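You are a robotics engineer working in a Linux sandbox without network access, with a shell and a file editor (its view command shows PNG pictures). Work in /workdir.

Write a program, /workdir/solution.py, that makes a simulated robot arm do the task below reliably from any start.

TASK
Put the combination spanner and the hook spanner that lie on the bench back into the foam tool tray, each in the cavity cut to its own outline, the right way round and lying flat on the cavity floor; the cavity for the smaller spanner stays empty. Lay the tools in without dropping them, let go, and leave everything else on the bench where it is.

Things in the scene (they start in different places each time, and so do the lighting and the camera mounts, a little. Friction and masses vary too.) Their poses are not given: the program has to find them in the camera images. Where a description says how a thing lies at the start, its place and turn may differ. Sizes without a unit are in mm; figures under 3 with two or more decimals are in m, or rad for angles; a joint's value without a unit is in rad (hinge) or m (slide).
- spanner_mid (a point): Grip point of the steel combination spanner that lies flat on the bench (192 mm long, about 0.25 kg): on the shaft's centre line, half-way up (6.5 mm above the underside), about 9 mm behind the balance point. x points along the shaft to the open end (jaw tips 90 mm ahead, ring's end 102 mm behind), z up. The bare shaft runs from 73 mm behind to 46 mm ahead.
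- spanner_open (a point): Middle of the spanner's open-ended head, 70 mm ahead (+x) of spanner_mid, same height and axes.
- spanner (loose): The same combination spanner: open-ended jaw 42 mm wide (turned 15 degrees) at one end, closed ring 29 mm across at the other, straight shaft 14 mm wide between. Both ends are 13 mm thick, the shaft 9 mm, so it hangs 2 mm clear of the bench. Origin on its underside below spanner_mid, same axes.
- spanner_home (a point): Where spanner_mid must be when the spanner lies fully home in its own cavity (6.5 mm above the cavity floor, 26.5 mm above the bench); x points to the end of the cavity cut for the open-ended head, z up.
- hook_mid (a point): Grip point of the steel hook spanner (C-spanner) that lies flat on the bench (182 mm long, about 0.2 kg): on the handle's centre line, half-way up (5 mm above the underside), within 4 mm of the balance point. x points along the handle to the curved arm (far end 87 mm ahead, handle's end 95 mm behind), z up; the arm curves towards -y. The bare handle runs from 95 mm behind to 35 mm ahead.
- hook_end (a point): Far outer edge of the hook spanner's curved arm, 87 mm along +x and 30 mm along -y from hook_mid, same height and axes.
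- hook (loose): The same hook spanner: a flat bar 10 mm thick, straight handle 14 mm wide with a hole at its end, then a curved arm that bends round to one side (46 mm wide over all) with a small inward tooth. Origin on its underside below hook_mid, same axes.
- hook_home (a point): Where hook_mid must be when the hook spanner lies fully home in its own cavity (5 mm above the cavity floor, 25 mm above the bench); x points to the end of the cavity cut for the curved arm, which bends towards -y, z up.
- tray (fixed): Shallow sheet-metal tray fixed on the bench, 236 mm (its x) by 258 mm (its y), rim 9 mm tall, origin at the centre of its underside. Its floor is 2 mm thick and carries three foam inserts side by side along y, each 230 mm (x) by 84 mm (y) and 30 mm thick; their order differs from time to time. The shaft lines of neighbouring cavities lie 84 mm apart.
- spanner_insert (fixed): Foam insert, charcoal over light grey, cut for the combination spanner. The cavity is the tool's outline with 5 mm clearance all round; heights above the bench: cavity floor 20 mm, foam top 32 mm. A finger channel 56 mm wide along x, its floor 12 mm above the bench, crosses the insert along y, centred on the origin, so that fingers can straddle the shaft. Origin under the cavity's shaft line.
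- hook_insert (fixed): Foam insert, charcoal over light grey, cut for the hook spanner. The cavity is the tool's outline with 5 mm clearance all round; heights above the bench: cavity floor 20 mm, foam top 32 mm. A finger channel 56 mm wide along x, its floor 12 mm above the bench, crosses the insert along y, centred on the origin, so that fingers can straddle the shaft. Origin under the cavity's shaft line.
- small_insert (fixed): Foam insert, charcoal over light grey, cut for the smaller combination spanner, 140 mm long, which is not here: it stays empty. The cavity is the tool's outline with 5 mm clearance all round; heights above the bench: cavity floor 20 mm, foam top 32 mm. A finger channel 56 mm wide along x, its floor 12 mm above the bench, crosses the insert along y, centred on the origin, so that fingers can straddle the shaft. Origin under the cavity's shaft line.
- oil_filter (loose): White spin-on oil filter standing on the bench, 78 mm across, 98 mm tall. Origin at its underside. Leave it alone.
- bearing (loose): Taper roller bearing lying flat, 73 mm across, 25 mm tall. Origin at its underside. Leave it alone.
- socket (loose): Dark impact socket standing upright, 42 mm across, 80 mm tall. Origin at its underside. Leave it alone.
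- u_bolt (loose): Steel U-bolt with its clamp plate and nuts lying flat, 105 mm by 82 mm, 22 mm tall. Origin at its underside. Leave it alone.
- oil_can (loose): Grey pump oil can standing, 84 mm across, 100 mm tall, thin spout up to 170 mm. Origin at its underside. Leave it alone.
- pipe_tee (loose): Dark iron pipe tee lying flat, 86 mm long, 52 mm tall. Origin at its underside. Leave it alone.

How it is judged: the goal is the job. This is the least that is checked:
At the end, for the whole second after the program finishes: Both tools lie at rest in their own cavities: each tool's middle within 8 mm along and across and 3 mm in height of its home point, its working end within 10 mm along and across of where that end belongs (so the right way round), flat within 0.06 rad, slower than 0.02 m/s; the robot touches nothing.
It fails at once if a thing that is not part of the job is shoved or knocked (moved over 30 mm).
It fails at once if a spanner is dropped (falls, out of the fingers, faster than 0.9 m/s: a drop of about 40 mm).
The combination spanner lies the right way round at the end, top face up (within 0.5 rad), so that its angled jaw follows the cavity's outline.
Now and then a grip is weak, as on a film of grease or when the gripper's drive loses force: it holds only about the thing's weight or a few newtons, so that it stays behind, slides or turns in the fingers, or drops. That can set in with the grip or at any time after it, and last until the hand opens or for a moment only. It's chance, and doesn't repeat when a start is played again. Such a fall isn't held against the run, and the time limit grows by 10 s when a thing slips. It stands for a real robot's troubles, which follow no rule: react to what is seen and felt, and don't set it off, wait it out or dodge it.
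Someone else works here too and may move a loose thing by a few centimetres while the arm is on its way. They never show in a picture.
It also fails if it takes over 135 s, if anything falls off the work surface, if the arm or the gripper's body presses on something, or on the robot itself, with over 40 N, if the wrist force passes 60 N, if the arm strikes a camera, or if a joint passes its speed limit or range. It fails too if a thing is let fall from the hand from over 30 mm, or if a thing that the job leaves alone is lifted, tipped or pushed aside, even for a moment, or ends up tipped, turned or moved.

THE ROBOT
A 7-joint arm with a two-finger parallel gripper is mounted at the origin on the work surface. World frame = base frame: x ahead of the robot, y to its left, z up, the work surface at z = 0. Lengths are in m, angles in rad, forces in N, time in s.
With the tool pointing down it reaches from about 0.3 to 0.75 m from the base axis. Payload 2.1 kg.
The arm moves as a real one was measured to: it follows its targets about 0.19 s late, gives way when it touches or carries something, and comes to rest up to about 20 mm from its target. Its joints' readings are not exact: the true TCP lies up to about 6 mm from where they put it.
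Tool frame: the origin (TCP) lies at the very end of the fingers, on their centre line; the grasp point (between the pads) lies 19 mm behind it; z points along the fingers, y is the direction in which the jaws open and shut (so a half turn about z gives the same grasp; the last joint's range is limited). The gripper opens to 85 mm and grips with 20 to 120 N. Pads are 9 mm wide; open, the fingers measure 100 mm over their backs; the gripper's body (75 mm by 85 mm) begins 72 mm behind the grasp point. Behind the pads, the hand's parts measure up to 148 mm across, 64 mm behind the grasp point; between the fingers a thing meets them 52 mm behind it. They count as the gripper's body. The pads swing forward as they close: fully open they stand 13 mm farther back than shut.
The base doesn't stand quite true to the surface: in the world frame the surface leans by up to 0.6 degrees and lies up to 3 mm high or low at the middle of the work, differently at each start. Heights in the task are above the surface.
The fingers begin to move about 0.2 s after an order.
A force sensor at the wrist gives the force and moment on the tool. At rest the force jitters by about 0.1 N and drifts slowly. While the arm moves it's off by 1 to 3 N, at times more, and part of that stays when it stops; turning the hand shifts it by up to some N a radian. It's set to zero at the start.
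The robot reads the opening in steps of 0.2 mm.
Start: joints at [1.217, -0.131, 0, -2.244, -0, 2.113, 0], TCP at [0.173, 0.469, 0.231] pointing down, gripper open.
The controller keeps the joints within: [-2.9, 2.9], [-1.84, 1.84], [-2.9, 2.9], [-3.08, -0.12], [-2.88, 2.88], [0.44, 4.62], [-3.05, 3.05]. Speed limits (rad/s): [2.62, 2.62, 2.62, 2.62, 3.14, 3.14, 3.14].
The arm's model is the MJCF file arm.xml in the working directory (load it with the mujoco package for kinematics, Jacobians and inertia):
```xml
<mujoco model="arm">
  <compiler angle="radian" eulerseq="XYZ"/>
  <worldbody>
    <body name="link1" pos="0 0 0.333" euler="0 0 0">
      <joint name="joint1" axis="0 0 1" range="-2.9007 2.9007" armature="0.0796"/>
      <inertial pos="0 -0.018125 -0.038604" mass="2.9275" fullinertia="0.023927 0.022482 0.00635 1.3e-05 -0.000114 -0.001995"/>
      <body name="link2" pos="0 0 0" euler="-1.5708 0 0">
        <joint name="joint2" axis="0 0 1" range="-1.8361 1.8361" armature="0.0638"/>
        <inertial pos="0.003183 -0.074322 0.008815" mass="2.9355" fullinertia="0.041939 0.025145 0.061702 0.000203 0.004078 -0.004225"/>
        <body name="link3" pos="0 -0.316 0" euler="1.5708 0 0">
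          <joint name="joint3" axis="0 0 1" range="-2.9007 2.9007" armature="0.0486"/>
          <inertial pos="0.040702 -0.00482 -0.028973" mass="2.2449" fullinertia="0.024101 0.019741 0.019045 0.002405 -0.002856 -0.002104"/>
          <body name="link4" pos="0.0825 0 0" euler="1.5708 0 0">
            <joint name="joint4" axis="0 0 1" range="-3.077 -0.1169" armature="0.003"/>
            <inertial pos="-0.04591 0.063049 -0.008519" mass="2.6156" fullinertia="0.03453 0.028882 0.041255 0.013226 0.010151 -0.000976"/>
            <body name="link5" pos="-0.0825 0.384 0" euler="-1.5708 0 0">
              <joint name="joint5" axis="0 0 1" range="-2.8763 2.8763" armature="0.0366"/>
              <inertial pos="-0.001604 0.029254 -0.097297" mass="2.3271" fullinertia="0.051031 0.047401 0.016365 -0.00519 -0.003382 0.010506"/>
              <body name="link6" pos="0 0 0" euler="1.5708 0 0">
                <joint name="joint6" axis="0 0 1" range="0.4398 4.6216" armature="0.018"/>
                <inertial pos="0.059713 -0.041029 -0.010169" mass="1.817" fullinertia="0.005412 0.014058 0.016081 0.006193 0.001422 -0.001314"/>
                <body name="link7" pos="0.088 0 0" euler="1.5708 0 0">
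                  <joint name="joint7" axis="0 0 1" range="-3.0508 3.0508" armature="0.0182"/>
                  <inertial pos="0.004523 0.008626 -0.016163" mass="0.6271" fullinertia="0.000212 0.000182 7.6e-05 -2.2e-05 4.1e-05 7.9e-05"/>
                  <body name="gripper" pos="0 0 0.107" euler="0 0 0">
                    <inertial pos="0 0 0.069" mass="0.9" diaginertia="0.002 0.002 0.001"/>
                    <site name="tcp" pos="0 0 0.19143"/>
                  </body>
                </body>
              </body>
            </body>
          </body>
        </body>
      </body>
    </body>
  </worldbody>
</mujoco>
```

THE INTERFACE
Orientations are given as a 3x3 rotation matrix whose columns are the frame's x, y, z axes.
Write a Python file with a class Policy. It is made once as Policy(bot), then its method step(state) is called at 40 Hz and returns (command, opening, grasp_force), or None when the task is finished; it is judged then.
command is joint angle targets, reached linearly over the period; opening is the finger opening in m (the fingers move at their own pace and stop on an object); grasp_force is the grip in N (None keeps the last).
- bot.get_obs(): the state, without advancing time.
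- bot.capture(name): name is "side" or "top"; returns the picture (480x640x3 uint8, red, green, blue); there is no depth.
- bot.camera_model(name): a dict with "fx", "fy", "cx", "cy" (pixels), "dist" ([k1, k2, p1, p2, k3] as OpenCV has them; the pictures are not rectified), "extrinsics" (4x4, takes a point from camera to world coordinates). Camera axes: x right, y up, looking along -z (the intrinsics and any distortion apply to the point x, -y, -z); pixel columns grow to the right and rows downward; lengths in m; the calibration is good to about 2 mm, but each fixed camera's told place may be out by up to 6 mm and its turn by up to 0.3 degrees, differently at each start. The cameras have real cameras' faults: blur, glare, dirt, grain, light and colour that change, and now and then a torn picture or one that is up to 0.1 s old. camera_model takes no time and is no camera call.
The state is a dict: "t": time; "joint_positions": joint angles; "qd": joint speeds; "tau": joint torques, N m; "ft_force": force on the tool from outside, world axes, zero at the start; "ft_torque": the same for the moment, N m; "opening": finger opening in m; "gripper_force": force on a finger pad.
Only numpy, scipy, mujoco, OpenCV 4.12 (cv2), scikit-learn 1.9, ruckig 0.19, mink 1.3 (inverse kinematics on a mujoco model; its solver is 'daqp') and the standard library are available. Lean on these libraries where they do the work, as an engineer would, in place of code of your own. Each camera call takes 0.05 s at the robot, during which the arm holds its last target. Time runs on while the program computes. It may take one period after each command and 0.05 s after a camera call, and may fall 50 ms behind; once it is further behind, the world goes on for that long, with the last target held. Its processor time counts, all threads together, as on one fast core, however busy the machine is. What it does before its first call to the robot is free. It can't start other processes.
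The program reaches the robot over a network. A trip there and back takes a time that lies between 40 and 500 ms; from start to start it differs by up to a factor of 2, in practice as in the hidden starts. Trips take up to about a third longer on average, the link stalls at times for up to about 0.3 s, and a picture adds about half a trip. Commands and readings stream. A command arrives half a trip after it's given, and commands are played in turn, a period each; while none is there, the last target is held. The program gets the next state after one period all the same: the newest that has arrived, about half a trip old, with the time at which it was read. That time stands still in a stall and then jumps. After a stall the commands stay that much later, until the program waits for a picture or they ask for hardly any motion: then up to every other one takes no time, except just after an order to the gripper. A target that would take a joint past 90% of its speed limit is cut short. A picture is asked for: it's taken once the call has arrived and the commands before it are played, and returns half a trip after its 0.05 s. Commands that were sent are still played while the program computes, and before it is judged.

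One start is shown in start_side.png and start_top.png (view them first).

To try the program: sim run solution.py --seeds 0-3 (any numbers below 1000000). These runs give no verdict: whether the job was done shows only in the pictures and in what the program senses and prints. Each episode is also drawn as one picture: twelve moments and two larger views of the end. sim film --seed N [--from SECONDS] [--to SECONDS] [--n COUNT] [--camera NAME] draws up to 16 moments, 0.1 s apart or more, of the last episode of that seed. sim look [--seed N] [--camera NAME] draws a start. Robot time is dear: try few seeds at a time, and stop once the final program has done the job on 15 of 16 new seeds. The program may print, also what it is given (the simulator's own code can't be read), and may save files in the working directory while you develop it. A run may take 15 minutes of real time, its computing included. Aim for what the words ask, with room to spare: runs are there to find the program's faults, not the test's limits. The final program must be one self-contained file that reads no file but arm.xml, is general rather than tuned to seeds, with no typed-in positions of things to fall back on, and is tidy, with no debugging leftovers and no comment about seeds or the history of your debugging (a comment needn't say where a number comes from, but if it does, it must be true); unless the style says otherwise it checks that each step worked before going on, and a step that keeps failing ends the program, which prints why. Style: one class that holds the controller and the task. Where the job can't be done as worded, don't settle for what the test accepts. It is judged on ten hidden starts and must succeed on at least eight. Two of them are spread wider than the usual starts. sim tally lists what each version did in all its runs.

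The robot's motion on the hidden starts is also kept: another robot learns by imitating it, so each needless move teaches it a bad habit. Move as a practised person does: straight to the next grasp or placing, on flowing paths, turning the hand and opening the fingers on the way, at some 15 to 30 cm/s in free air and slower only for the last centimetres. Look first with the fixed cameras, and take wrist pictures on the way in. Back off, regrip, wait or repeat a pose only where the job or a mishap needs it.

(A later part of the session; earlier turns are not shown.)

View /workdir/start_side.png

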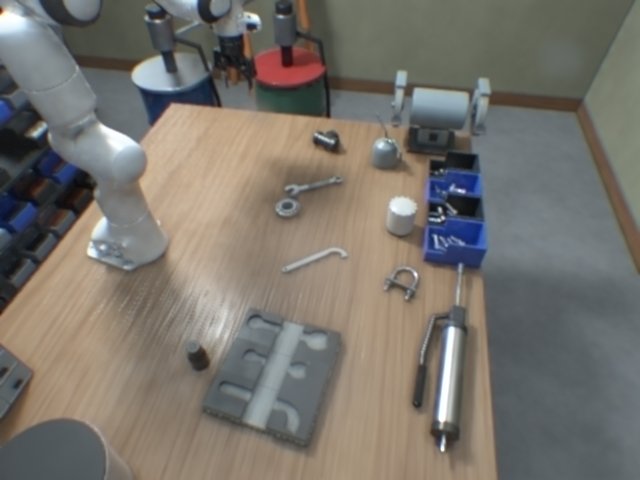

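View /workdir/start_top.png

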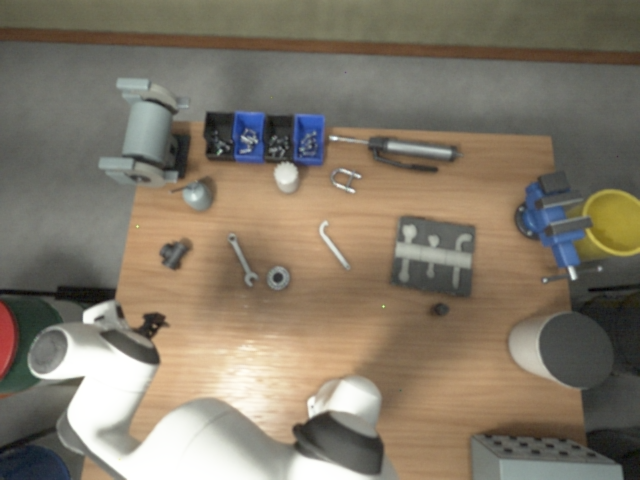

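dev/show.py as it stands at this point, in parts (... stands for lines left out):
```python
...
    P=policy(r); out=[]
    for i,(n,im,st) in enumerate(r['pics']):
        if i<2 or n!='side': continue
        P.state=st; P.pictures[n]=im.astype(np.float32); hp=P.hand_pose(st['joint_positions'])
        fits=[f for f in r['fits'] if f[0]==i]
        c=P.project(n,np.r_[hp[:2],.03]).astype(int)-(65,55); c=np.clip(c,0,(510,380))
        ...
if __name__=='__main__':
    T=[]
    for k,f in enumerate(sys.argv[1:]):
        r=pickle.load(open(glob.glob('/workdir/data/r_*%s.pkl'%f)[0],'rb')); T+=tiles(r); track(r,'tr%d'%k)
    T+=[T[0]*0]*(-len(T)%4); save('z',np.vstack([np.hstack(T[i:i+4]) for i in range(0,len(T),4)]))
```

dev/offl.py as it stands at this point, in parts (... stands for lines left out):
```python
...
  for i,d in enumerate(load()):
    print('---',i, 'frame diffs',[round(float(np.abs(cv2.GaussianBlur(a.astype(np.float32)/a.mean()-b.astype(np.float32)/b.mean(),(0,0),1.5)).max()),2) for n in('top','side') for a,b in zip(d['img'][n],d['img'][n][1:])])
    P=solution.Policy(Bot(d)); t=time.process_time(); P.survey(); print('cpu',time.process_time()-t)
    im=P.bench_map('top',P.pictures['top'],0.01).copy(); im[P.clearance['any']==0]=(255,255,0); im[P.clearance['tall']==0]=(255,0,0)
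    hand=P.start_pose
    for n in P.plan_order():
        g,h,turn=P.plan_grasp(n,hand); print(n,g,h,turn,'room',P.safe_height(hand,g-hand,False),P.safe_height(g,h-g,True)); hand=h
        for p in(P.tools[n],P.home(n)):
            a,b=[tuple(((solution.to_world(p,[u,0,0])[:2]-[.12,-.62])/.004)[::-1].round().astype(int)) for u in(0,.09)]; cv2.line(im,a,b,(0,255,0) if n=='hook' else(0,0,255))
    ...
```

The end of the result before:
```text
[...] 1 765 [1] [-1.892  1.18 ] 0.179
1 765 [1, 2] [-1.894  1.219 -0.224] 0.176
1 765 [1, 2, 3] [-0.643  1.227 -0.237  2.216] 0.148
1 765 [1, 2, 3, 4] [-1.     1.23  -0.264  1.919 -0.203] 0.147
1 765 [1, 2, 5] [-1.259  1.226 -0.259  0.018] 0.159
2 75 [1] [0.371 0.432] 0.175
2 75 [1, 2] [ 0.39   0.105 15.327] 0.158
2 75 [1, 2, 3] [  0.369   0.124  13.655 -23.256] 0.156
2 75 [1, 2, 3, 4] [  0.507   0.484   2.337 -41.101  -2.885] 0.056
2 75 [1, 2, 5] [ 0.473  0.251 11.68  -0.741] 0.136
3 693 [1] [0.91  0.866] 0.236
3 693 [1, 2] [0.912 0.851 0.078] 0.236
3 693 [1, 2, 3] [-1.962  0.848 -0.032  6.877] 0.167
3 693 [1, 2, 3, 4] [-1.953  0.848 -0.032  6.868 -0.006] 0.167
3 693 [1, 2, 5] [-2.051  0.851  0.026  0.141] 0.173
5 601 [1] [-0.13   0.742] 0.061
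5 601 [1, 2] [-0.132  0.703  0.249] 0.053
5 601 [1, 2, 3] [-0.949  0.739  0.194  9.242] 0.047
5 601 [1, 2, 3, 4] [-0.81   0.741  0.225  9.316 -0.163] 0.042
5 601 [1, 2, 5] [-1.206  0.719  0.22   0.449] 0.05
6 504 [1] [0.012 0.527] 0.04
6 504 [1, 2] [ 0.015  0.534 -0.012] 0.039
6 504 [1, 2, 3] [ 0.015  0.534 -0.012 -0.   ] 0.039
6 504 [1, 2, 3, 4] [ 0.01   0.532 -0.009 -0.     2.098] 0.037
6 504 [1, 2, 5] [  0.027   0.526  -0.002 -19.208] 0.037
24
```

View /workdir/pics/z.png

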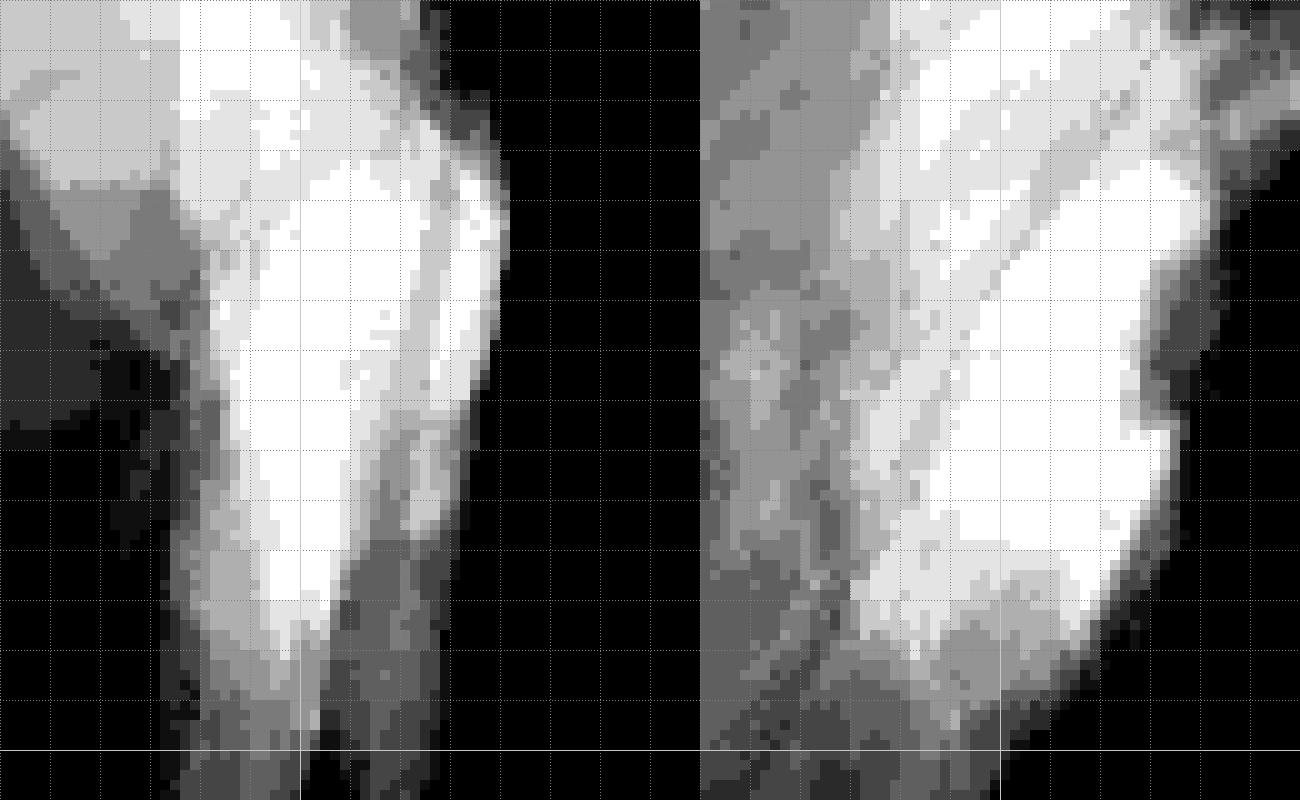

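```bash
cd /workdir/dev; cat > tear.py <<'E'
from common import *
out=[]
for i,d in enumerate(load()):
    for n in('top','side'):
        ims=[a.astype(np.float32).mean(2) for a in d['img'][n]]; ims=[a/a.mean() for a in ims]; med=np.median(ims,0)
        for k,a in enumerate(ims):
            g=cv2.GaussianBlur(med,(0,0),1); e=cv2.GaussianBlur(a-med,(0,0),1); gx=np.gradient(g,axis=1); gy=np.gradient(g,axis=0)
            sx=(e*gx).reshape(12,-1).sum(1)/(gx*gx).reshape(12,-1).sum(1); sy=(e*gy).sum()/(gy*gy).sum()
            out.append((np.abs(sx).max(),i,n,k,sx.round(2),round(sy,2),e))
out.sort(key=lambda a:-a[0])
for o in out[:6]: print(o[1:6])
out.sort(key=lambda a:-np.abs(a[-1]).max())
save('z',np.vstack([np.hstack([128+500*o[-1] for o in out[i:i+2]]) for i in (0,2,4)]))
E
python tear.py
```

View /workdir/pics/z.png

```text
(0, 'top', 3, array([-0.34, -0.19, -0.03, -0.  , -0.  , -0.  , -0.01, -0.01, -0.01,
       -0.01, -0.03, -0.04], dtype=float32), np.float32(-0.03))
(0, 'top', 2, array([0.23, 0.13, 0.02, 0.  , 0.  , 0.  , 0.01, 0.01, 0.  , 0.01, 0.01,
       0.02], dtype=float32), np.float32(0.01))
(7, 'top', 1, array([ 0.14,  0.11,  0.01, -0.03,  0.  ,  0.01,  0.02,  0.06,  0.01,
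       -0.01,  0.01,  0.01], dtype=float32), np.float32(-0.01))
(6, 'top', 1, array([ 0.03,  0.13, -0.03, -0.01,  0.  ,  0.03, -0.02, -0.02, -0.  ,
        0.  ,  0.01, -0.01], dtype=float32), np.float32(-0.01))
(4, 'top', 0, array([-0.1 , -0.12,  0.  ,  0.  ,  0.  ,  0.01, -0.01,  0.  , -0.01,
       -0.  , -0.  , -0.  ], dtype=float32), np.float32(0.01))
(7, 'top', 2, array([-0.04, -0.11,  0.04,  0.  , -0.  , -0.  , -0.01,  0.  , -0.  ,
       -0.01, -0.  , -0.02], dtype=float32), np.float32(0.01))
```

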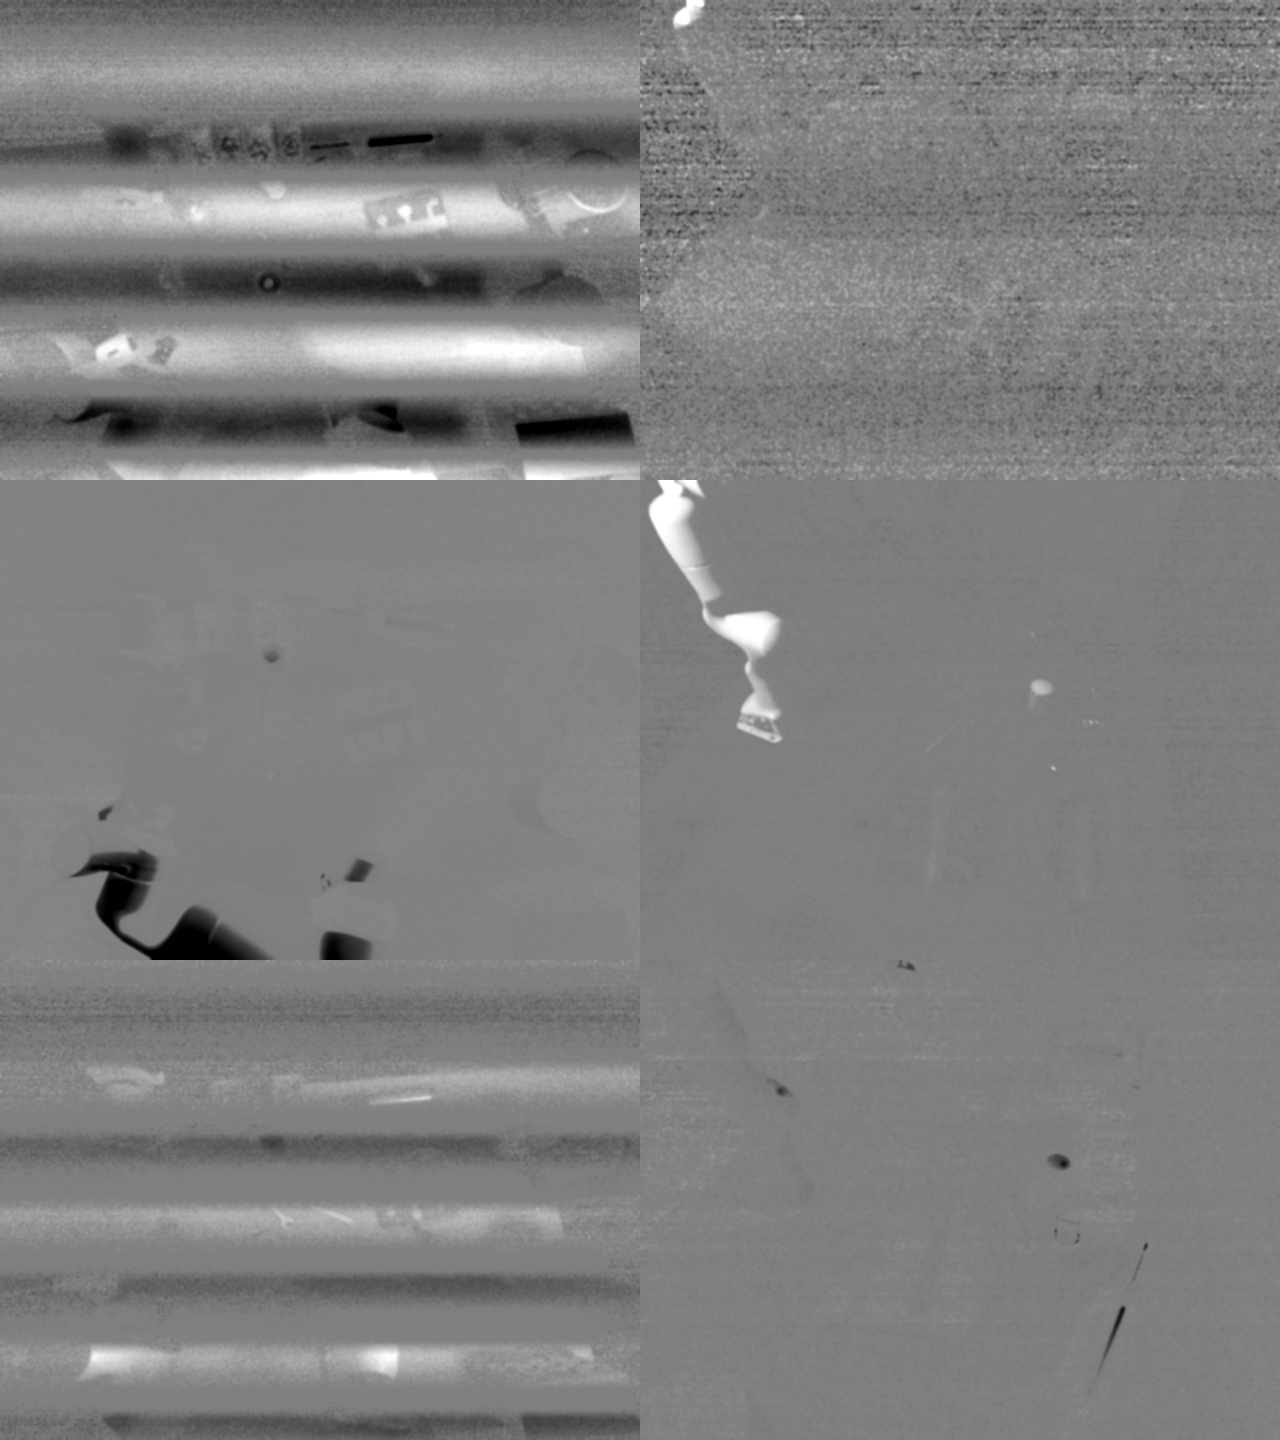

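```bash
cd /workdir; python - <<'E'
s=open('solution.py').read()
def cut(a,b,new):
    global s
    i=s.index(a); j=s.index(b,i) if b else len(s); s=s[:i]+new+s[j:]
def rep(a,b):
    global s
    assert s.count(a)==1,(a,s.count(a)); s=s.replace(a,b)
rep('''FRICTION = np.array([0.85, 1.17, 0.0, 0.92, 0.0, 0.69, 0.54])
JOINT_LOAD = np.array([-0.75, -1.75, 0.3, 0.72, 0.0, -0.13, 0.0])''','''FRICTION = np.array([0.9, 1.2, 0.0, 0.87, 0.0, 0.71, 0.53])
JOINT_LOAD = np.array([-0.62, -1.87, 0.4, 0.88, 0.0, -0.13, 0.01])''')
cut('HOVER = 0.062','FOAM_TOP,','''HOLDING = (0.006, 0.018)  # the opening that is read with a shaft between the pads
HOVER = 0.065            # height of the fingertips over a tool while looking at it
PLACE_HOVER = 0.054      # height of a held tool's underside while it is lined up
OVER_TRAY, OVER_THINGS, OVER_SPOUT = 0.048, 0.12, 0.19   # travel heights
SEAT_TOLERANCE = 0.0055  # a tool that stops this far above the floor has caught on the foam
MAX_GRASPS = 5           # for each tool
TRIES = 3                # for any other step
TIME_BUDGET = 122.0

''')
rep("GRASP_OPENING, RELEASE_OPENING, SHAFT_WIDTH = 0.048, 0.034, 0.014","GRASP_OPENING, RELEASE_OPENING = 0.048, 0.034")
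rep("GOOD_FIT = 0.3 ","GOOD_FIT = 0.35")
cut('        self.tray = self.order','        self.script','''        self.views = {}                  # latest picture of each camera, with what derives from it
        self.backdrop = {}               # pictures of the tray without the tool that is sought
        self.tray = self.order = self.clearance = None
        self.tools = {}                  # latest pose of each tool
        self.touch_level = 0.0           # TCP height at which the open fingers last met the bench
        self.tray_level = None           # `level` of a tool that went home, see pick()
''')
cut('    def job(self)','    def plan_grasp','''    def job(self):
        self.survey()
        todo, grasps, unchecked = list(self.plan_order()), dict.fromkeys(TOOLS, 0), None
        while todo:
            name = todo[0]
            grasps[name] += 1
            if grasps[name] > MAX_GRASPS or self.state["t"] > TIME_BUDGET:
                raise RuntimeError(f"the {name} is not in its cavity after {grasps[name] - 1} tries")
            grasp, _, turn = self.plan_grasp(name, self.hand_pose(self.q))
            yield from self.travel(grasp + [0, 0, HOVER, 0], opening=GRASP_OPENING)
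            self.capture("side")
            if unchecked:                # this picture also shows the tool that was laid in before
                laid, unchecked = unchecked, None
                if not (self.seen_home(laid) or (yield from self.find_again(laid))):
                    todo.insert(0, laid)
                    continue
                view = self.views["side"]
                self.backdrop["side"] = np.where(view["hidden"][..., None], self.backdrop["side"], view["picture"])

            outcome = yield from self.put_away(name, turn)
            if outcome == "seated" and len(todo) > 1:
                unchecked = todo.pop(0)
                continue
            if outcome == "seated":
                yield from self.rise(0.1)
                self.capture("side")
                if self.seen_home(name):
                    break
            else:
                print(f"{self.state['t']:.1f} s: the {name} {outcome}")
            if outcome != "stayed behind" and (yield from self.find_again(name)):
                todo.pop(0)
        print("Both tools lie in their cavities.")

    def put_away(self, name, turn):
        """From above the tool to the open hand at its cavity; returns how it went."""
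        if not self.look_again(name):
            return "is not where it lay"
        grasp, home, _ = self.plan_grasp(name, self.hand_pose(self.q), [turn])
        level = yield from self.pick(name, grasp)
        if level is None:
            yield from self.release(GRASP_OPENING)
            return "stayed behind"
        if self.tray_level is not None:
            level = np.clip(self.tray_level, level - 0.005, level + 0.005)

        self.payload = WEIGHT[name]
        yield from self.travel(np.r_[home[:2], level + PLACE_HOVER, home[3]], carried=True, stop=self.hand_empty)
        if self.hand_empty():
            self.payload = 0.0
            lost_at = self.hand_pose(self.state["joint_positions"])
            return "stayed behind" if np.linalg.norm(lost_at[:2] - grasp[:2]) < 0.03 else "slipped out"
        outcome = yield from self.place(name, turn, level)
        yield from self.release(RELEASE_OPENING)
        return outcome

    def pick(self, name, grasp):
        """Grip the tool. Returns its level, the TCP height that would put it on the bench, or None."""
        on_bench = self.tools[name][2] == 0.0
        goal = grasp + [0, 0, self.touch_level, 0]
        for depth in (0.011, 0.02) if on_bench else (0.003,):
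            rest_force = self.state["ft_force"][2]
            yield from self.lower(goal - [0, 0, depth, 0], 0.022)
            hand = self.hand_pose(self.state["joint_positions"])
            touching = self.state["ft_force"][2] - rest_force > 2.0 or hand[2] > goal[2] - depth + 0.004
            if touching:
                break
        if on_bench and not touching:
            raise RuntimeError(f"the fingers do not find the bench beside the {name}")
        print("DBG touch", (hand - grasp) * 1000, self.state["ft_force"])

        # The pads swing forward as they close, so the hand eases off the surface meanwhile.
        self.rebase()
        self.opening = 0.0
        if touching:
            yield from self.follow(self.compose(hand, [([0, 0, 0.004, 0], 0, self.ramp(0.004, LIFT_SPEED))]))
        yield from self.settle(0.3 if touching else 0.6)
        if self.state["gripper_force"] < 0.7 * GRIP_FORCE and not self.hand_empty():
            print(f"{self.state['t']:.1f} s: the grip on the {name} is weak, gripping again")
            self.opening = RELEASE_OPENING
            yield from self.hold(0.45)
            self.opening = 0.0
            yield from self.settle(0.6)
        self.rebase()
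        print("DBG grip", self.state["opening"], self.state["gripper_force"])
        if not HOLDING[0] < self.state["opening"] < HOLDING[1]:
            return None
        if on_bench:
            self.touch_level = np.clip(hand[2], -0.012, 0.008)
        return self.hand_pose(self.q)[2] - grasp[2]

    def place(self, name, turn, level):
        """Line the held tool up by sight and press it lightly onto the cavity floor."""
        home = self.home(name)
        for attempt in range(TRIES):
            yield from self.hold(0.1)
            pose = self.see_held(name, turn, level)
            if pose is None or self.hand_empty():
                return "slipped out"
            hand = self.hand_pose(self.q)
            swing = wrap(home[3] - pose[3])
            offset = Rotation.from_euler("z", swing).apply(hand[:3] - pose[:3])
            goal = np.r_[home[:2] + offset[:2], level + CAVITY_FLOOR, hand[3] + swing]
            yield from self.lower(goal - [0, 0, 0.008, 0], 0.02, self.hand_empty)
            self.rebase()
            hand = self.hand_pose(self.q)
            print("DBG seat", (hand - goal) * 1000, self.state["ft_force"], self.state["ft_torque"])
            if self.hand_empty():
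                return "slipped out"
            if hand[2] - goal[2] < SEAT_TOLERANCE:
                self.tray_level = hand[2] - CAVITY_FLOOR
                return "seated"
            if attempt < TRIES - 1:
                print(f"{self.state['t']:.1f} s: the {name} caught on the foam, lining it up again")
                level += np.clip(hand[2] - FOAM_TOP - level, -0.003, 0.003)
                yield from self.rise(level + FOAM_TOP + 0.012)
        return "does not go in"

    def release(self, opening):
        """Open the fingers, but never on a tool that is still up in the air."""
        if self.payload and not self.hand_empty() and self.hand_pose(self.q)[2] > FOAM_TOP + 0.014:
            yield from self.lower(self.hand_pose(self.q) * [1, 1, 0, 1] + [0, 0, FOAM_TOP - 0.004, 0], 0.015)
            self.rebase()
        self.payload, self.opening = 0.0, opening
        yield from self.hold(0.4)

    def hand_empty(self):
        return self.state["opening"] < HOLDING[0]

    def find_again(self, name):
        """After a mishap: clear the cameras' view and find the tool. True if it lies home."""
        hand = self.hand_pose(self.q)
        azimuth = np.arctan2(hand[1], hand[0]) + 0.8
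        lookouts = [self.start_pose]
        if azimuth < self.start_pose[3]:
            lookouts.insert(0, np.r_[0.4 * heading(azimuth), OVER_SPOUT, hand[3] + 0.8])
        for lookout in lookouts:
            yield from self.travel(lookout, opening=GRASP_OPENING)
            yield from self.hold(0.1)
            for camera in CAMERAS:
                self.capture(camera)
            shape, pose, score = self.search_anywhere(name)
            if score > GOOD_FIT + 0.1 or (score > GOOD_FIT and lookout is lookouts[-1]):
                break
        else:
            raise RuntimeError(f"the {name} is nowhere to be seen")
        if shape != name:
            raise RuntimeError(f"the {name} has fallen upside down, and this program cannot turn it over")
        self.tools[name] = pose
        return self.is_home(name, pose)

    def is_home(self, name, pose):
        ends = [[-0.09, 0, 0], [0.08, 0, 0]]
        error = to_world(pose, ends) - to_world(self.home(name), ends)
        error = error @ Rotation.from_euler("z", self.tray[3]).as_matrix()
        return bool(np.all(np.abs(error) < [0.008, 0.0075, 0.0055]))

    def plan_order(self):
        """The order with the least travel, unless one tool lies in the way of gripping the other."""
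        def cost(order):
            hand, total = self.start_pose, 0.0
            for name in order:
                grasp, home, _ = self.plan_grasp(name, hand)
                total += self.effort(hand, grasp) + self.effort(grasp, home)
                hand = home
            first, second = order
            fingers = to_world(self.tools[first], [[BALANCE[first], side, 0] for side in (-0.028, 0.028)])
            other = self.tools[second]
            local = Rotation.from_euler("z", -other[3]).apply(fingers - other[:3])
            gap = ndimage.map_coordinates(self.outlines[second], 1000 * local.T[1::-1] + OUTLINE_HALF, order=1, mode="nearest")
            return total + 300 * max(0.0, 0.02 - gap.min())
        return min(itertools.permutations(TOOLS), key=cost)

''')
cut('    def pick(self, name):','    # ------------------------------------------------------------------ motion','')
cut('    def travel(self','    def lower(','''    def rise(self, height):
        start = self.hand_pose(self.q)
        lift = height - start[2]
        yield from self.follow(self.compose(start, [([0, 0, lift, 0], 0, self.ramp(lift, LIFT_SPEED))]))

    def travel(self, goal, carried=False, opening=None, stop=lambda: False):
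        """One arc: going across starts, and coming down begins, as early as the obstacles allow."""
        start, goal = self.hand_pose(self.q), goal.copy()
        self.limit_turn(goal)
        change = (goal - start) * [1, 1, 0, 1]
        across = self.ramp(np.linalg.norm(change[:2]), TRAVEL_SPEED, change[3])
        need = np.array([self.needed_height(start + share * change, carried) for share in across])
        sweep = np.linalg.norm(change[:2]) + 0.1 * abs(change[3])
        need[np.minimum(across, 1 - across) * sweep < 0.002] = -1.0
        apex = max(need.max() + 0.012, start[2], goal[2])
        up, fastest = self.ramp(apex - start[2], LIFT_SPEED), self.ramp(apex - goal[2], LIFT_SPEED)

        def clears(poses, first):
            return np.all(poses[first:first + len(across), 2] >= need)

        for first in range(len(up)):
            moves = [([0, 0, apex - start[2], 0], 0, up), (change, first, across)]
            if clears(self.compose(start, moves), first):
                break
        end = first + len(across)
        for begin in range(max(0, len(up) - 10), max(end, len(up)) + 3, 3):
            down = np.interp(np.linspace(0, 1, max(len(fastest), end - begin)), np.linspace(0, 1, len(fastest)), fastest)
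            poses = self.compose(start, moves + [([0, 0, goal[2] - apex, 0], begin, down)])
            if clears(poses, first):
                break
        yield from self.follow(poses, stop, (first + len(across) // 4, opening))

''')
cut('    def safe_height','    # ------------------------------------------------------------------ shapes','''    def needed_height(self, pose, carried):
        """Least fingertip height at a place: over the tray, the other things or the can's spout."""
        reach, tall_margin = (0.105, 0.025) if carried else (0.0, 0.07)
        points = pose[:2] + np.outer(np.linspace(-reach, reach, 9), heading(pose[3]))
        if self.room(points, "tall") < tall_margin:
            return OVER_SPOUT
        return OVER_THINGS if self.room(points, "any") < 0.05 else OVER_TRAY

''')
rep('''    def follow(self, poses, stop=lambda: False, events=()):
        """Run along hand poses. Brakes and returns False on a bump or when stop() says so."""''','''    def follow(self, poses, stop=lambda: False, order=(0, None)):
        """Run along hand poses, with an order (tick, opening) to the fingers on the way.

        Brakes when stop() says so or when the hand pushes hard on something.
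        """''')
cut('        finished, i = True, 0','    def hold(','''        braking, pushes, i = False, 0, 0
        while i < len(path):
            pushes = pushes + 1 if np.linalg.norm(self.state["ft_force"] - rest_force) > BUMP_FORCE else 0
            if not braking and (pushes > 2 or stop()):
                braking = True
                ticks = i + np.r_[0, np.cumsum(np.linspace(1, 0, 8 if pushes else 14))]
                brake = [np.interp(ticks, np.arange(len(path)), joint) for joint in path.T]
                path = np.vstack([path[:i], np.transpose(brake)])
            near = path[np.clip(np.arange(i - 2, i + 3), 0, len(path) - 1)]
            rates = np.diff(near, axis=0) / DT
            self.servo(path[i], rates[1:3].mean(0), (rates[2:] - rates[:2]).mean(0) / (2 * DT),
                       np.tanh(rates / 0.001).mean(0))
            if i == order[0] and order[1] is not None:
                self.opening = order[1]
            i += 1
            yield

''')
rep('''        self.pictures[camera] = self.bot.capture(camera).astype(np.float32)
        self.state = self.bot.get_obs()
''','''        picture = self.bot.capture(camera).astype(np.float32)
        self.state = self.bot.get_obs()
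        self.views[camera] = {"picture": picture, "hidden": self.hidden_by_arm(camera)}
''')
rep('mask = np.zeros(self.pictures[camera].shape[:2], np.uint8)','mask = np.zeros(PICTURE_SIZE, np.uint8)')
rep('CAMERAS = ("top", "side")\n','CAMERAS = ("top", "side")\nPICTURE_SIZE = (480, 640)\n')
cut('        finger = self.state["opening"] / 2','        return np.any([self.region','''        finger = self.state["opening"] / 2 + 0.012
        ring = np.array([[*heading(angle), 0] for angle in np.linspace(0, 2 * np.pi, 12, endpoint=False)])
        parts = [box_corners(0.012, finger, (0.0, -0.05)), box_corners(0.02, finger / 2 + 0.05, (-0.05, -0.1)),
                 np.vstack([0.048 * ring + [0, 0, z] for z in (-0.095, -0.3)]),
                 box_corners(0.03, 0.05, (-0.15, -0.22)) + [0.055, 0, 0]]
        parts = [part @ site.xmat.reshape(3, 3).T + site.xpos for part in parts]
        joints = [self.data.body(name).xpos for name in ("link7", "link5", "link4", "link2")]
        ball = 0.08 * np.vstack([ring, ring[:, [0, 2, 1]], ring[:, ::-1]])
        parts += [np.vstack([a + ball, b + ball]) for a, b in zip(joints, joints[1:])]
''')
rep('''(region & ~self.hidden_by_arm(camera))[window],
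                "detail": self.detail(self.pictures[camera][window]),''','''(region & ~view["hidden"])[window],
                "detail": self.detail(view["picture"][window]),''')
rep("lens, region = self.cameras[camera], self.region(camera, points)","lens, view, region = self.cameras[camera], self.views[camera], self.region(camera, points)")
cut('    def background(','        patches = []','''    def background(self, camera):
        """The latest picture without the sought tool: the tray's backdrop, and plain bench."""
        view, earlier = self.views[camera], self.backdrop[camera]
        if "background" not in view:
            plain = cv2.medianBlur(view["picture"].astype(np.uint8), 25)
            tray = self.region(camera, to_world(self.tray, box_corners(0.135, 0.145, (0, FOAM_TOP))))
            seen = tray & ~view["hidden"]
            gain = np.median((view["picture"][seen] + 1) / (earlier[seen] + 1), 0) if seen.any() else 1.0
            blend = cv2.blur(tray.astype(np.float32), (9, 9))[..., None]
            view["background"] = (blend * earlier * gain + (1 - blend) * plain).astype(np.float32)
        return view["background"]

    def fit_tool(self, shape, pose, cameras, free=(0, 1, 3)):
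        """The refined pose, and the share of the detail round it that the tool explains."""
''')
rep('self.background(camera, (background or self.empty_tray)[camera])[patch','self.background(camera)[patch')
cut('    def survey(','    def find_tray','''    def survey(self):
        """Find the tray, the tools and the obstacles before the arm moves."""
        for _ in range(TRIES):
            for camera in CAMERAS:
                self.capture(camera)
                self.backdrop[camera] = self.views[camera]["picture"]
            missing = "tray"
            if self.find_tray():
                self.tools = {}
                for missing in TOOLS:
                    pose, score = self.best_fit(missing, self.candidates(missing, CAMERAS, 0.0), CAMERAS)
                    print("DBG", missing, pose, round(score, 2))
                    if score < GOOD_FIT + 0.1:
                        break
                    self.tools[missing] = pose
                else:
                    self.map_obstacles()
                    return
        raise RuntimeError(f"the {missing} cannot be made out in the pictures")

''')
rep('self.bench_map(camera, self.pictures[camera], 0.028)','self.bench_map(camera, self.views[camera]["picture"], 0.028)')
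rep('''        print("tray", self.order, np.round(poses, 4)[:, [0, 1, 3]].tolist(), np.round(scores, 2))
''','''        print("DBG tray", self.order, (poses[0] - poses[1]) * 1000, np.round(scores, 2))
        if min(scores) < 0.25 or max(scores) < 0.45 or np.abs(poses[0] - poses[1]).max() > 0.035:
            return False
''')
cut('''@ self.cameras[camera]["extrinsics"]''','    def map_obstacles','''@ self.cameras[camera]["extrinsics"]
        return True

    def candidates(self, shape, cameras, height, near=None, within=0.07, count=3):
        """Rough poses at which something steel-coloured has the outline; anywhere, or near a pose."""
        points = self.map_points(height)
        allowed = np.abs(np.linalg.norm(points[..., :2], axis=2) - 0.535) < 0.275
        yaws = np.radians(np.arange(0, 360, 6))
        if near is not None:
            allowed = np.linalg.norm(points[..., :2] - near[:2], axis=2) < within
            yaws = near[3] + np.radians(np.arange(-36, 37, 6)) * min(1.0, within / 0.07)
        steel = 0
        for camera in cameras:
            view = self.views[camera]
            blue = np.log((view["picture"][..., 2] + 10) / (self.background(camera)[..., 2] + 10))
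            seen = ~view["hidden"]
            for other, pose in self.tools.items():
                if other != shape.split()[0] and np.all(pose == self.home(other)):
                    seen &= ~self.region(camera, to_world(pose, box_corners(0.105, 0.012, (0.01,))))
            steel = steel + self.bench_map(camera, np.tanh(3 * blue) * seen, height + 0.011)
        body = self.soft_mask(shape)
        rim = self.soft_mask(shape, 0.009) - body
        kernel = body / body.sum() - rim / rim.sum()
        scores = np.array([cv2.filter2D(steel, -1, self.stamp(kernel, yaw, 0.116)) for yaw in yaws]) * allowed
        poses = []
        while len(poses) < count and scores.max() > 0:
            turn, row, column = np.unravel_index(scores.argmax(), scores.shape)
            poses.append(np.r_[points[row, column], yaws[turn], 0])
            alike = np.abs(wrap(yaws - yaws[turn])) < 0.4
            scores[alike, max(row - 4, 0):row + 5, max(column - 4, 0):column + 5] = 0
        return poses

    def best_fit(self, shape, guesses, cameras, free=(0, 1, 3)):
        """Fit the guesses in turn until one is convincing."""
        best = (None, 0.0)
        for guess in guesses:
            best = max(best, self.fit_tool(shape, guess, cameras, free), key=lambda fit: fit[1])
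            if best[1] > SURE_FIT:
                break
        return best

    def look_again(self, name):
        """Update the tool's pose from the side picture, in case someone has moved it."""
        known = self.tools[name]
        for attempt in range(2):
            if attempt:
                self.capture("side")
            guesses = [np.r_[pose[:4], known[4]] for pose in self.candidates(name, ["side"], known[2], known, count=2)]
            pose, score = self.best_fit(name, guesses + [known], ["side"])
            self.rebase()
            if score > GOOD_FIT:
                print("DBG", name, "relook", (pose - known) * 1000, round(score, 2))
                if np.linalg.norm(pose[:2] - known[:2]) < 0.007 and abs(wrap(pose[3] - known[3])) < 0.05:
                    pose = np.r_[(pose[:2] + known[:2]) / 2, known[2:]]
                self.tools[name] = pose
                return True
        return False

    def see_held(self, name, turn, level):
        """Pose of the tool in the hand, from a side picture and its known height."""
        for _ in range(2):
            self.capture("side")
            self.rebase()
            hand = self.hand_pose(self.q)
            yaw = hand[3] - turn
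            guess = np.r_[hand[:2] - BALANCE[name] * heading(yaw), hand[2] - level, yaw, 0.0]
            guesses = self.candidates(name, ["side"], guess[2], guess, within=0.03, count=1) + [guess]
            pose, score = self.best_fit(name, guesses, ["side"])
            if score > GOOD_FIT:
                print("DBG", name, "held", (pose - guess) * 1000, round(score, 2))
            if score > GOOD_FIT and abs(pose[3] - yaw) < 0.025:
                return pose
            # The pads keep the tool's yaw, so what looks like more of a turn is a dip of one end.
            middle = pose if score > GOOD_FIT else guess
            dips = [np.r_[middle[:3], yaw, dip] for dip in (0.0, 0.12, -0.12, 0.25, -0.25, 0.42, -0.42)]
            pose, score = self.best_fit(name, dips, ["side"], free=(0, 1, 4))
            if score > GOOD_FIT:
                print("DBG", name, "held dip", (pose - guess) * 1000, round(score, 2))
                return pose
            if self.hand_empty():
                break
        return None

    def seen_home(self, name):
        home = self.home(name)
        pose, score = self.fit_tool(name, home, ["side"])
        print("DBG", name, "home", (pose - home) * 1000, round(score, 2))
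        if score > GOOD_FIT and self.is_home(name, pose):
            self.tools[name] = home
            return True
        return False

    def search_anywhere(self, name):
        """Shape, pose and score of a tool that may lie on the bench or on the tray, either face up."""
        fits = []
        for shape in (name, name + " upside down"):
            guesses = [self.home(name)] if shape == name else []
            for height in (0.0, 0.016, FOAM_TOP):
                guesses += self.candidates(shape, CAMERAS, height, count=2 if shape == name else 1)
            for guess in guesses:
                pose, score = self.fit_tool(shape, guess, CAMERAS, free=range(5))
                fits.append((shape, pose, score - 0.03 * (shape != name)))
        shape, pose, score = max(fits, key=lambda fit: fit[2])
        print("DBG search", shape, pose * 1000, [round(float(f[2]), 2) for f in fits])
        if pose[2] < 0.008 and abs(pose[4]) < 0.06:
            pose, _ = self.fit_tool(shape, pose * [1, 1, 0, 1, 0], CAMERAS)
        return shape, pose, score

''')
rep('\n\n\ndef wrap','\nSURE_FIT = 0.66\n\n\ndef wrap')
rep('cv2.GaussianBlur(self.pictures[camera], (0, 0), 1.2)','cv2.GaussianBlur(self.views[camera]["picture"], (0, 0), 1.2)')
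rep('known = self.hidden_by_arm("top") |','known = self.views["top"]["hidden"] |')
open('solution.py','w').write(s)
t=open('dev/show.py').read().replace("P.pictures[n]=im.astype(np.float32); ","");open('dev/show.py','w').write(t)
t=open('dev/offl.py').read().replace("P.pictures['top']","P.views['top']['picture']").replace(",'room',P.safe_height(hand,g-hand,False),P.safe_height(g,h-g,True)","");open('dev/offl.py','w').write(t)
E
cd dev; cat > replay.py <<'E'
from show import *
for f in sys.argv[1:]:
    r=pickle.load(open(glob.glob('/workdir/data/r_*%s.pkl'%f)[0],'rb'))
    class B:
        i=-1
        def get_obs(s): return r['pics'][max(s.i,0)][2]
        def camera_model(s,n): return r['cam'][n]
        def capture(s,n): return r['pics'][s.i][1]
    b=B(); P=solution.Policy(b); cap=P.capture
    def c(n): b.i=['top','side'].index(n); cap(n)
    P.capture=c; t=time.process_time(); P.survey(); print('cpu',time.process_time()-t); P.capture=cap
    fits=[]; ft=P.fit_tool
    def rec(shape,pose,cams,*a,**k):
        x=ft(shape,pose,cams,*a,**k); fits.append((b.i,shape,pose,x,cams)); return x
    P.fit_tool=rec
    for k,(i,name,g,_,_) in enumerate([x for x in r['fits'] if x[0]>1]):
        b.i=i; t=time.process_time()
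        if k%2==0: P.capture('side'); P.look_again(name)
        else:
            hp=P.hand_pose(r['pics'][i][2]['joint_positions']); P.see_held(name,0,hp[2]-g[2]); print('cpu',time.process_time()-t); b.i=i+1; P.capture('side'); print(P.seen_home(name))
        print('cpu',time.process_time()-t)
    r['fits']=fits; globals().setdefault('T',[]).extend(tiles(r))
save('z',np.vstack([np.hstack(T[i:i+4]) for i in range(0,len(T),4)]))
E
export OMP_NUM_THREADS=1 OPENBLAS_NUM_THREADS=1; python replay.py 600496 589447
```

View /workdir/pics/z.png

```text
DBG tray ('hook', 'spanner', 'small') [-1.359 -0.057  0.    -7.866  0.   ] [0.52 0.69]
DBG spanner [0.523 0.356 0.    6.084 0.   ] 0.78
DBG hook [0.538 0.213 0.    0.623 0.   ] 0.81
cpu 1.37821625
DBG spanner relook [17.141 -8.591  0.     7.1    0.   ] 0.81
cpu 0.118997024
cpu 0.74649455
DBG spanner home [ 0.949  0.207  0.    -4.293  0.   ] -3.56
False
cpu 0.8200433609999997
DBG hook relook [ 0.208 -0.686  0.     3.58   0.   ] 0.79
cpu 0.12419262300000034
DBG hook held [-3.107  9.799  0.    -6.988  0.   ] 0.8
cpu 0.14305304500000027
DBG hook home [ 4.746  1.681  0.    -6.478  0.   ] 0.71
True
cpu 0.22502979300000003
DBG tray ('hook', 'small', 'spanner') [-4.229  0.93   0.    -1.332  0.   ] [0.71 0.61]
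DBG spanner [0.649 0.031 0.    5.222 0.   ] 0.75
DBG hook [0.473 0.277 0.    0.645 0.   ] 0.77
cpu 1.2865887260000002
DBG hook relook [ 1.099 -3.505  0.     2.824  0.   ] 0.87
cpu 0.1180306240000002
DBG hook held [2.395 3.236 0.    7.815 0.   ] 0.76
cpu 0.12545233200000006
DBG hook home [ 1.301 -2.449  0.     1.721  0.   ] 0.56
True
cpu 0.1863484780000002
DBG spanner relook [-14.584  19.514   0.     31.571   0.   ] 0.72
cpu 0.14338493500000027
DBG spanner held [ -3.017  -1.563   0.    -40.527   0.   ] 0.71
DBG spanner held dip [-3.502 -1.452  0.     0.    50.845] 0.68
cpu 0.16143785799999932
DBG spanner home [  3.125  -1.728   0.    -26.589   0.   ] 0.66
True
cpu 0.22851037199999968
```

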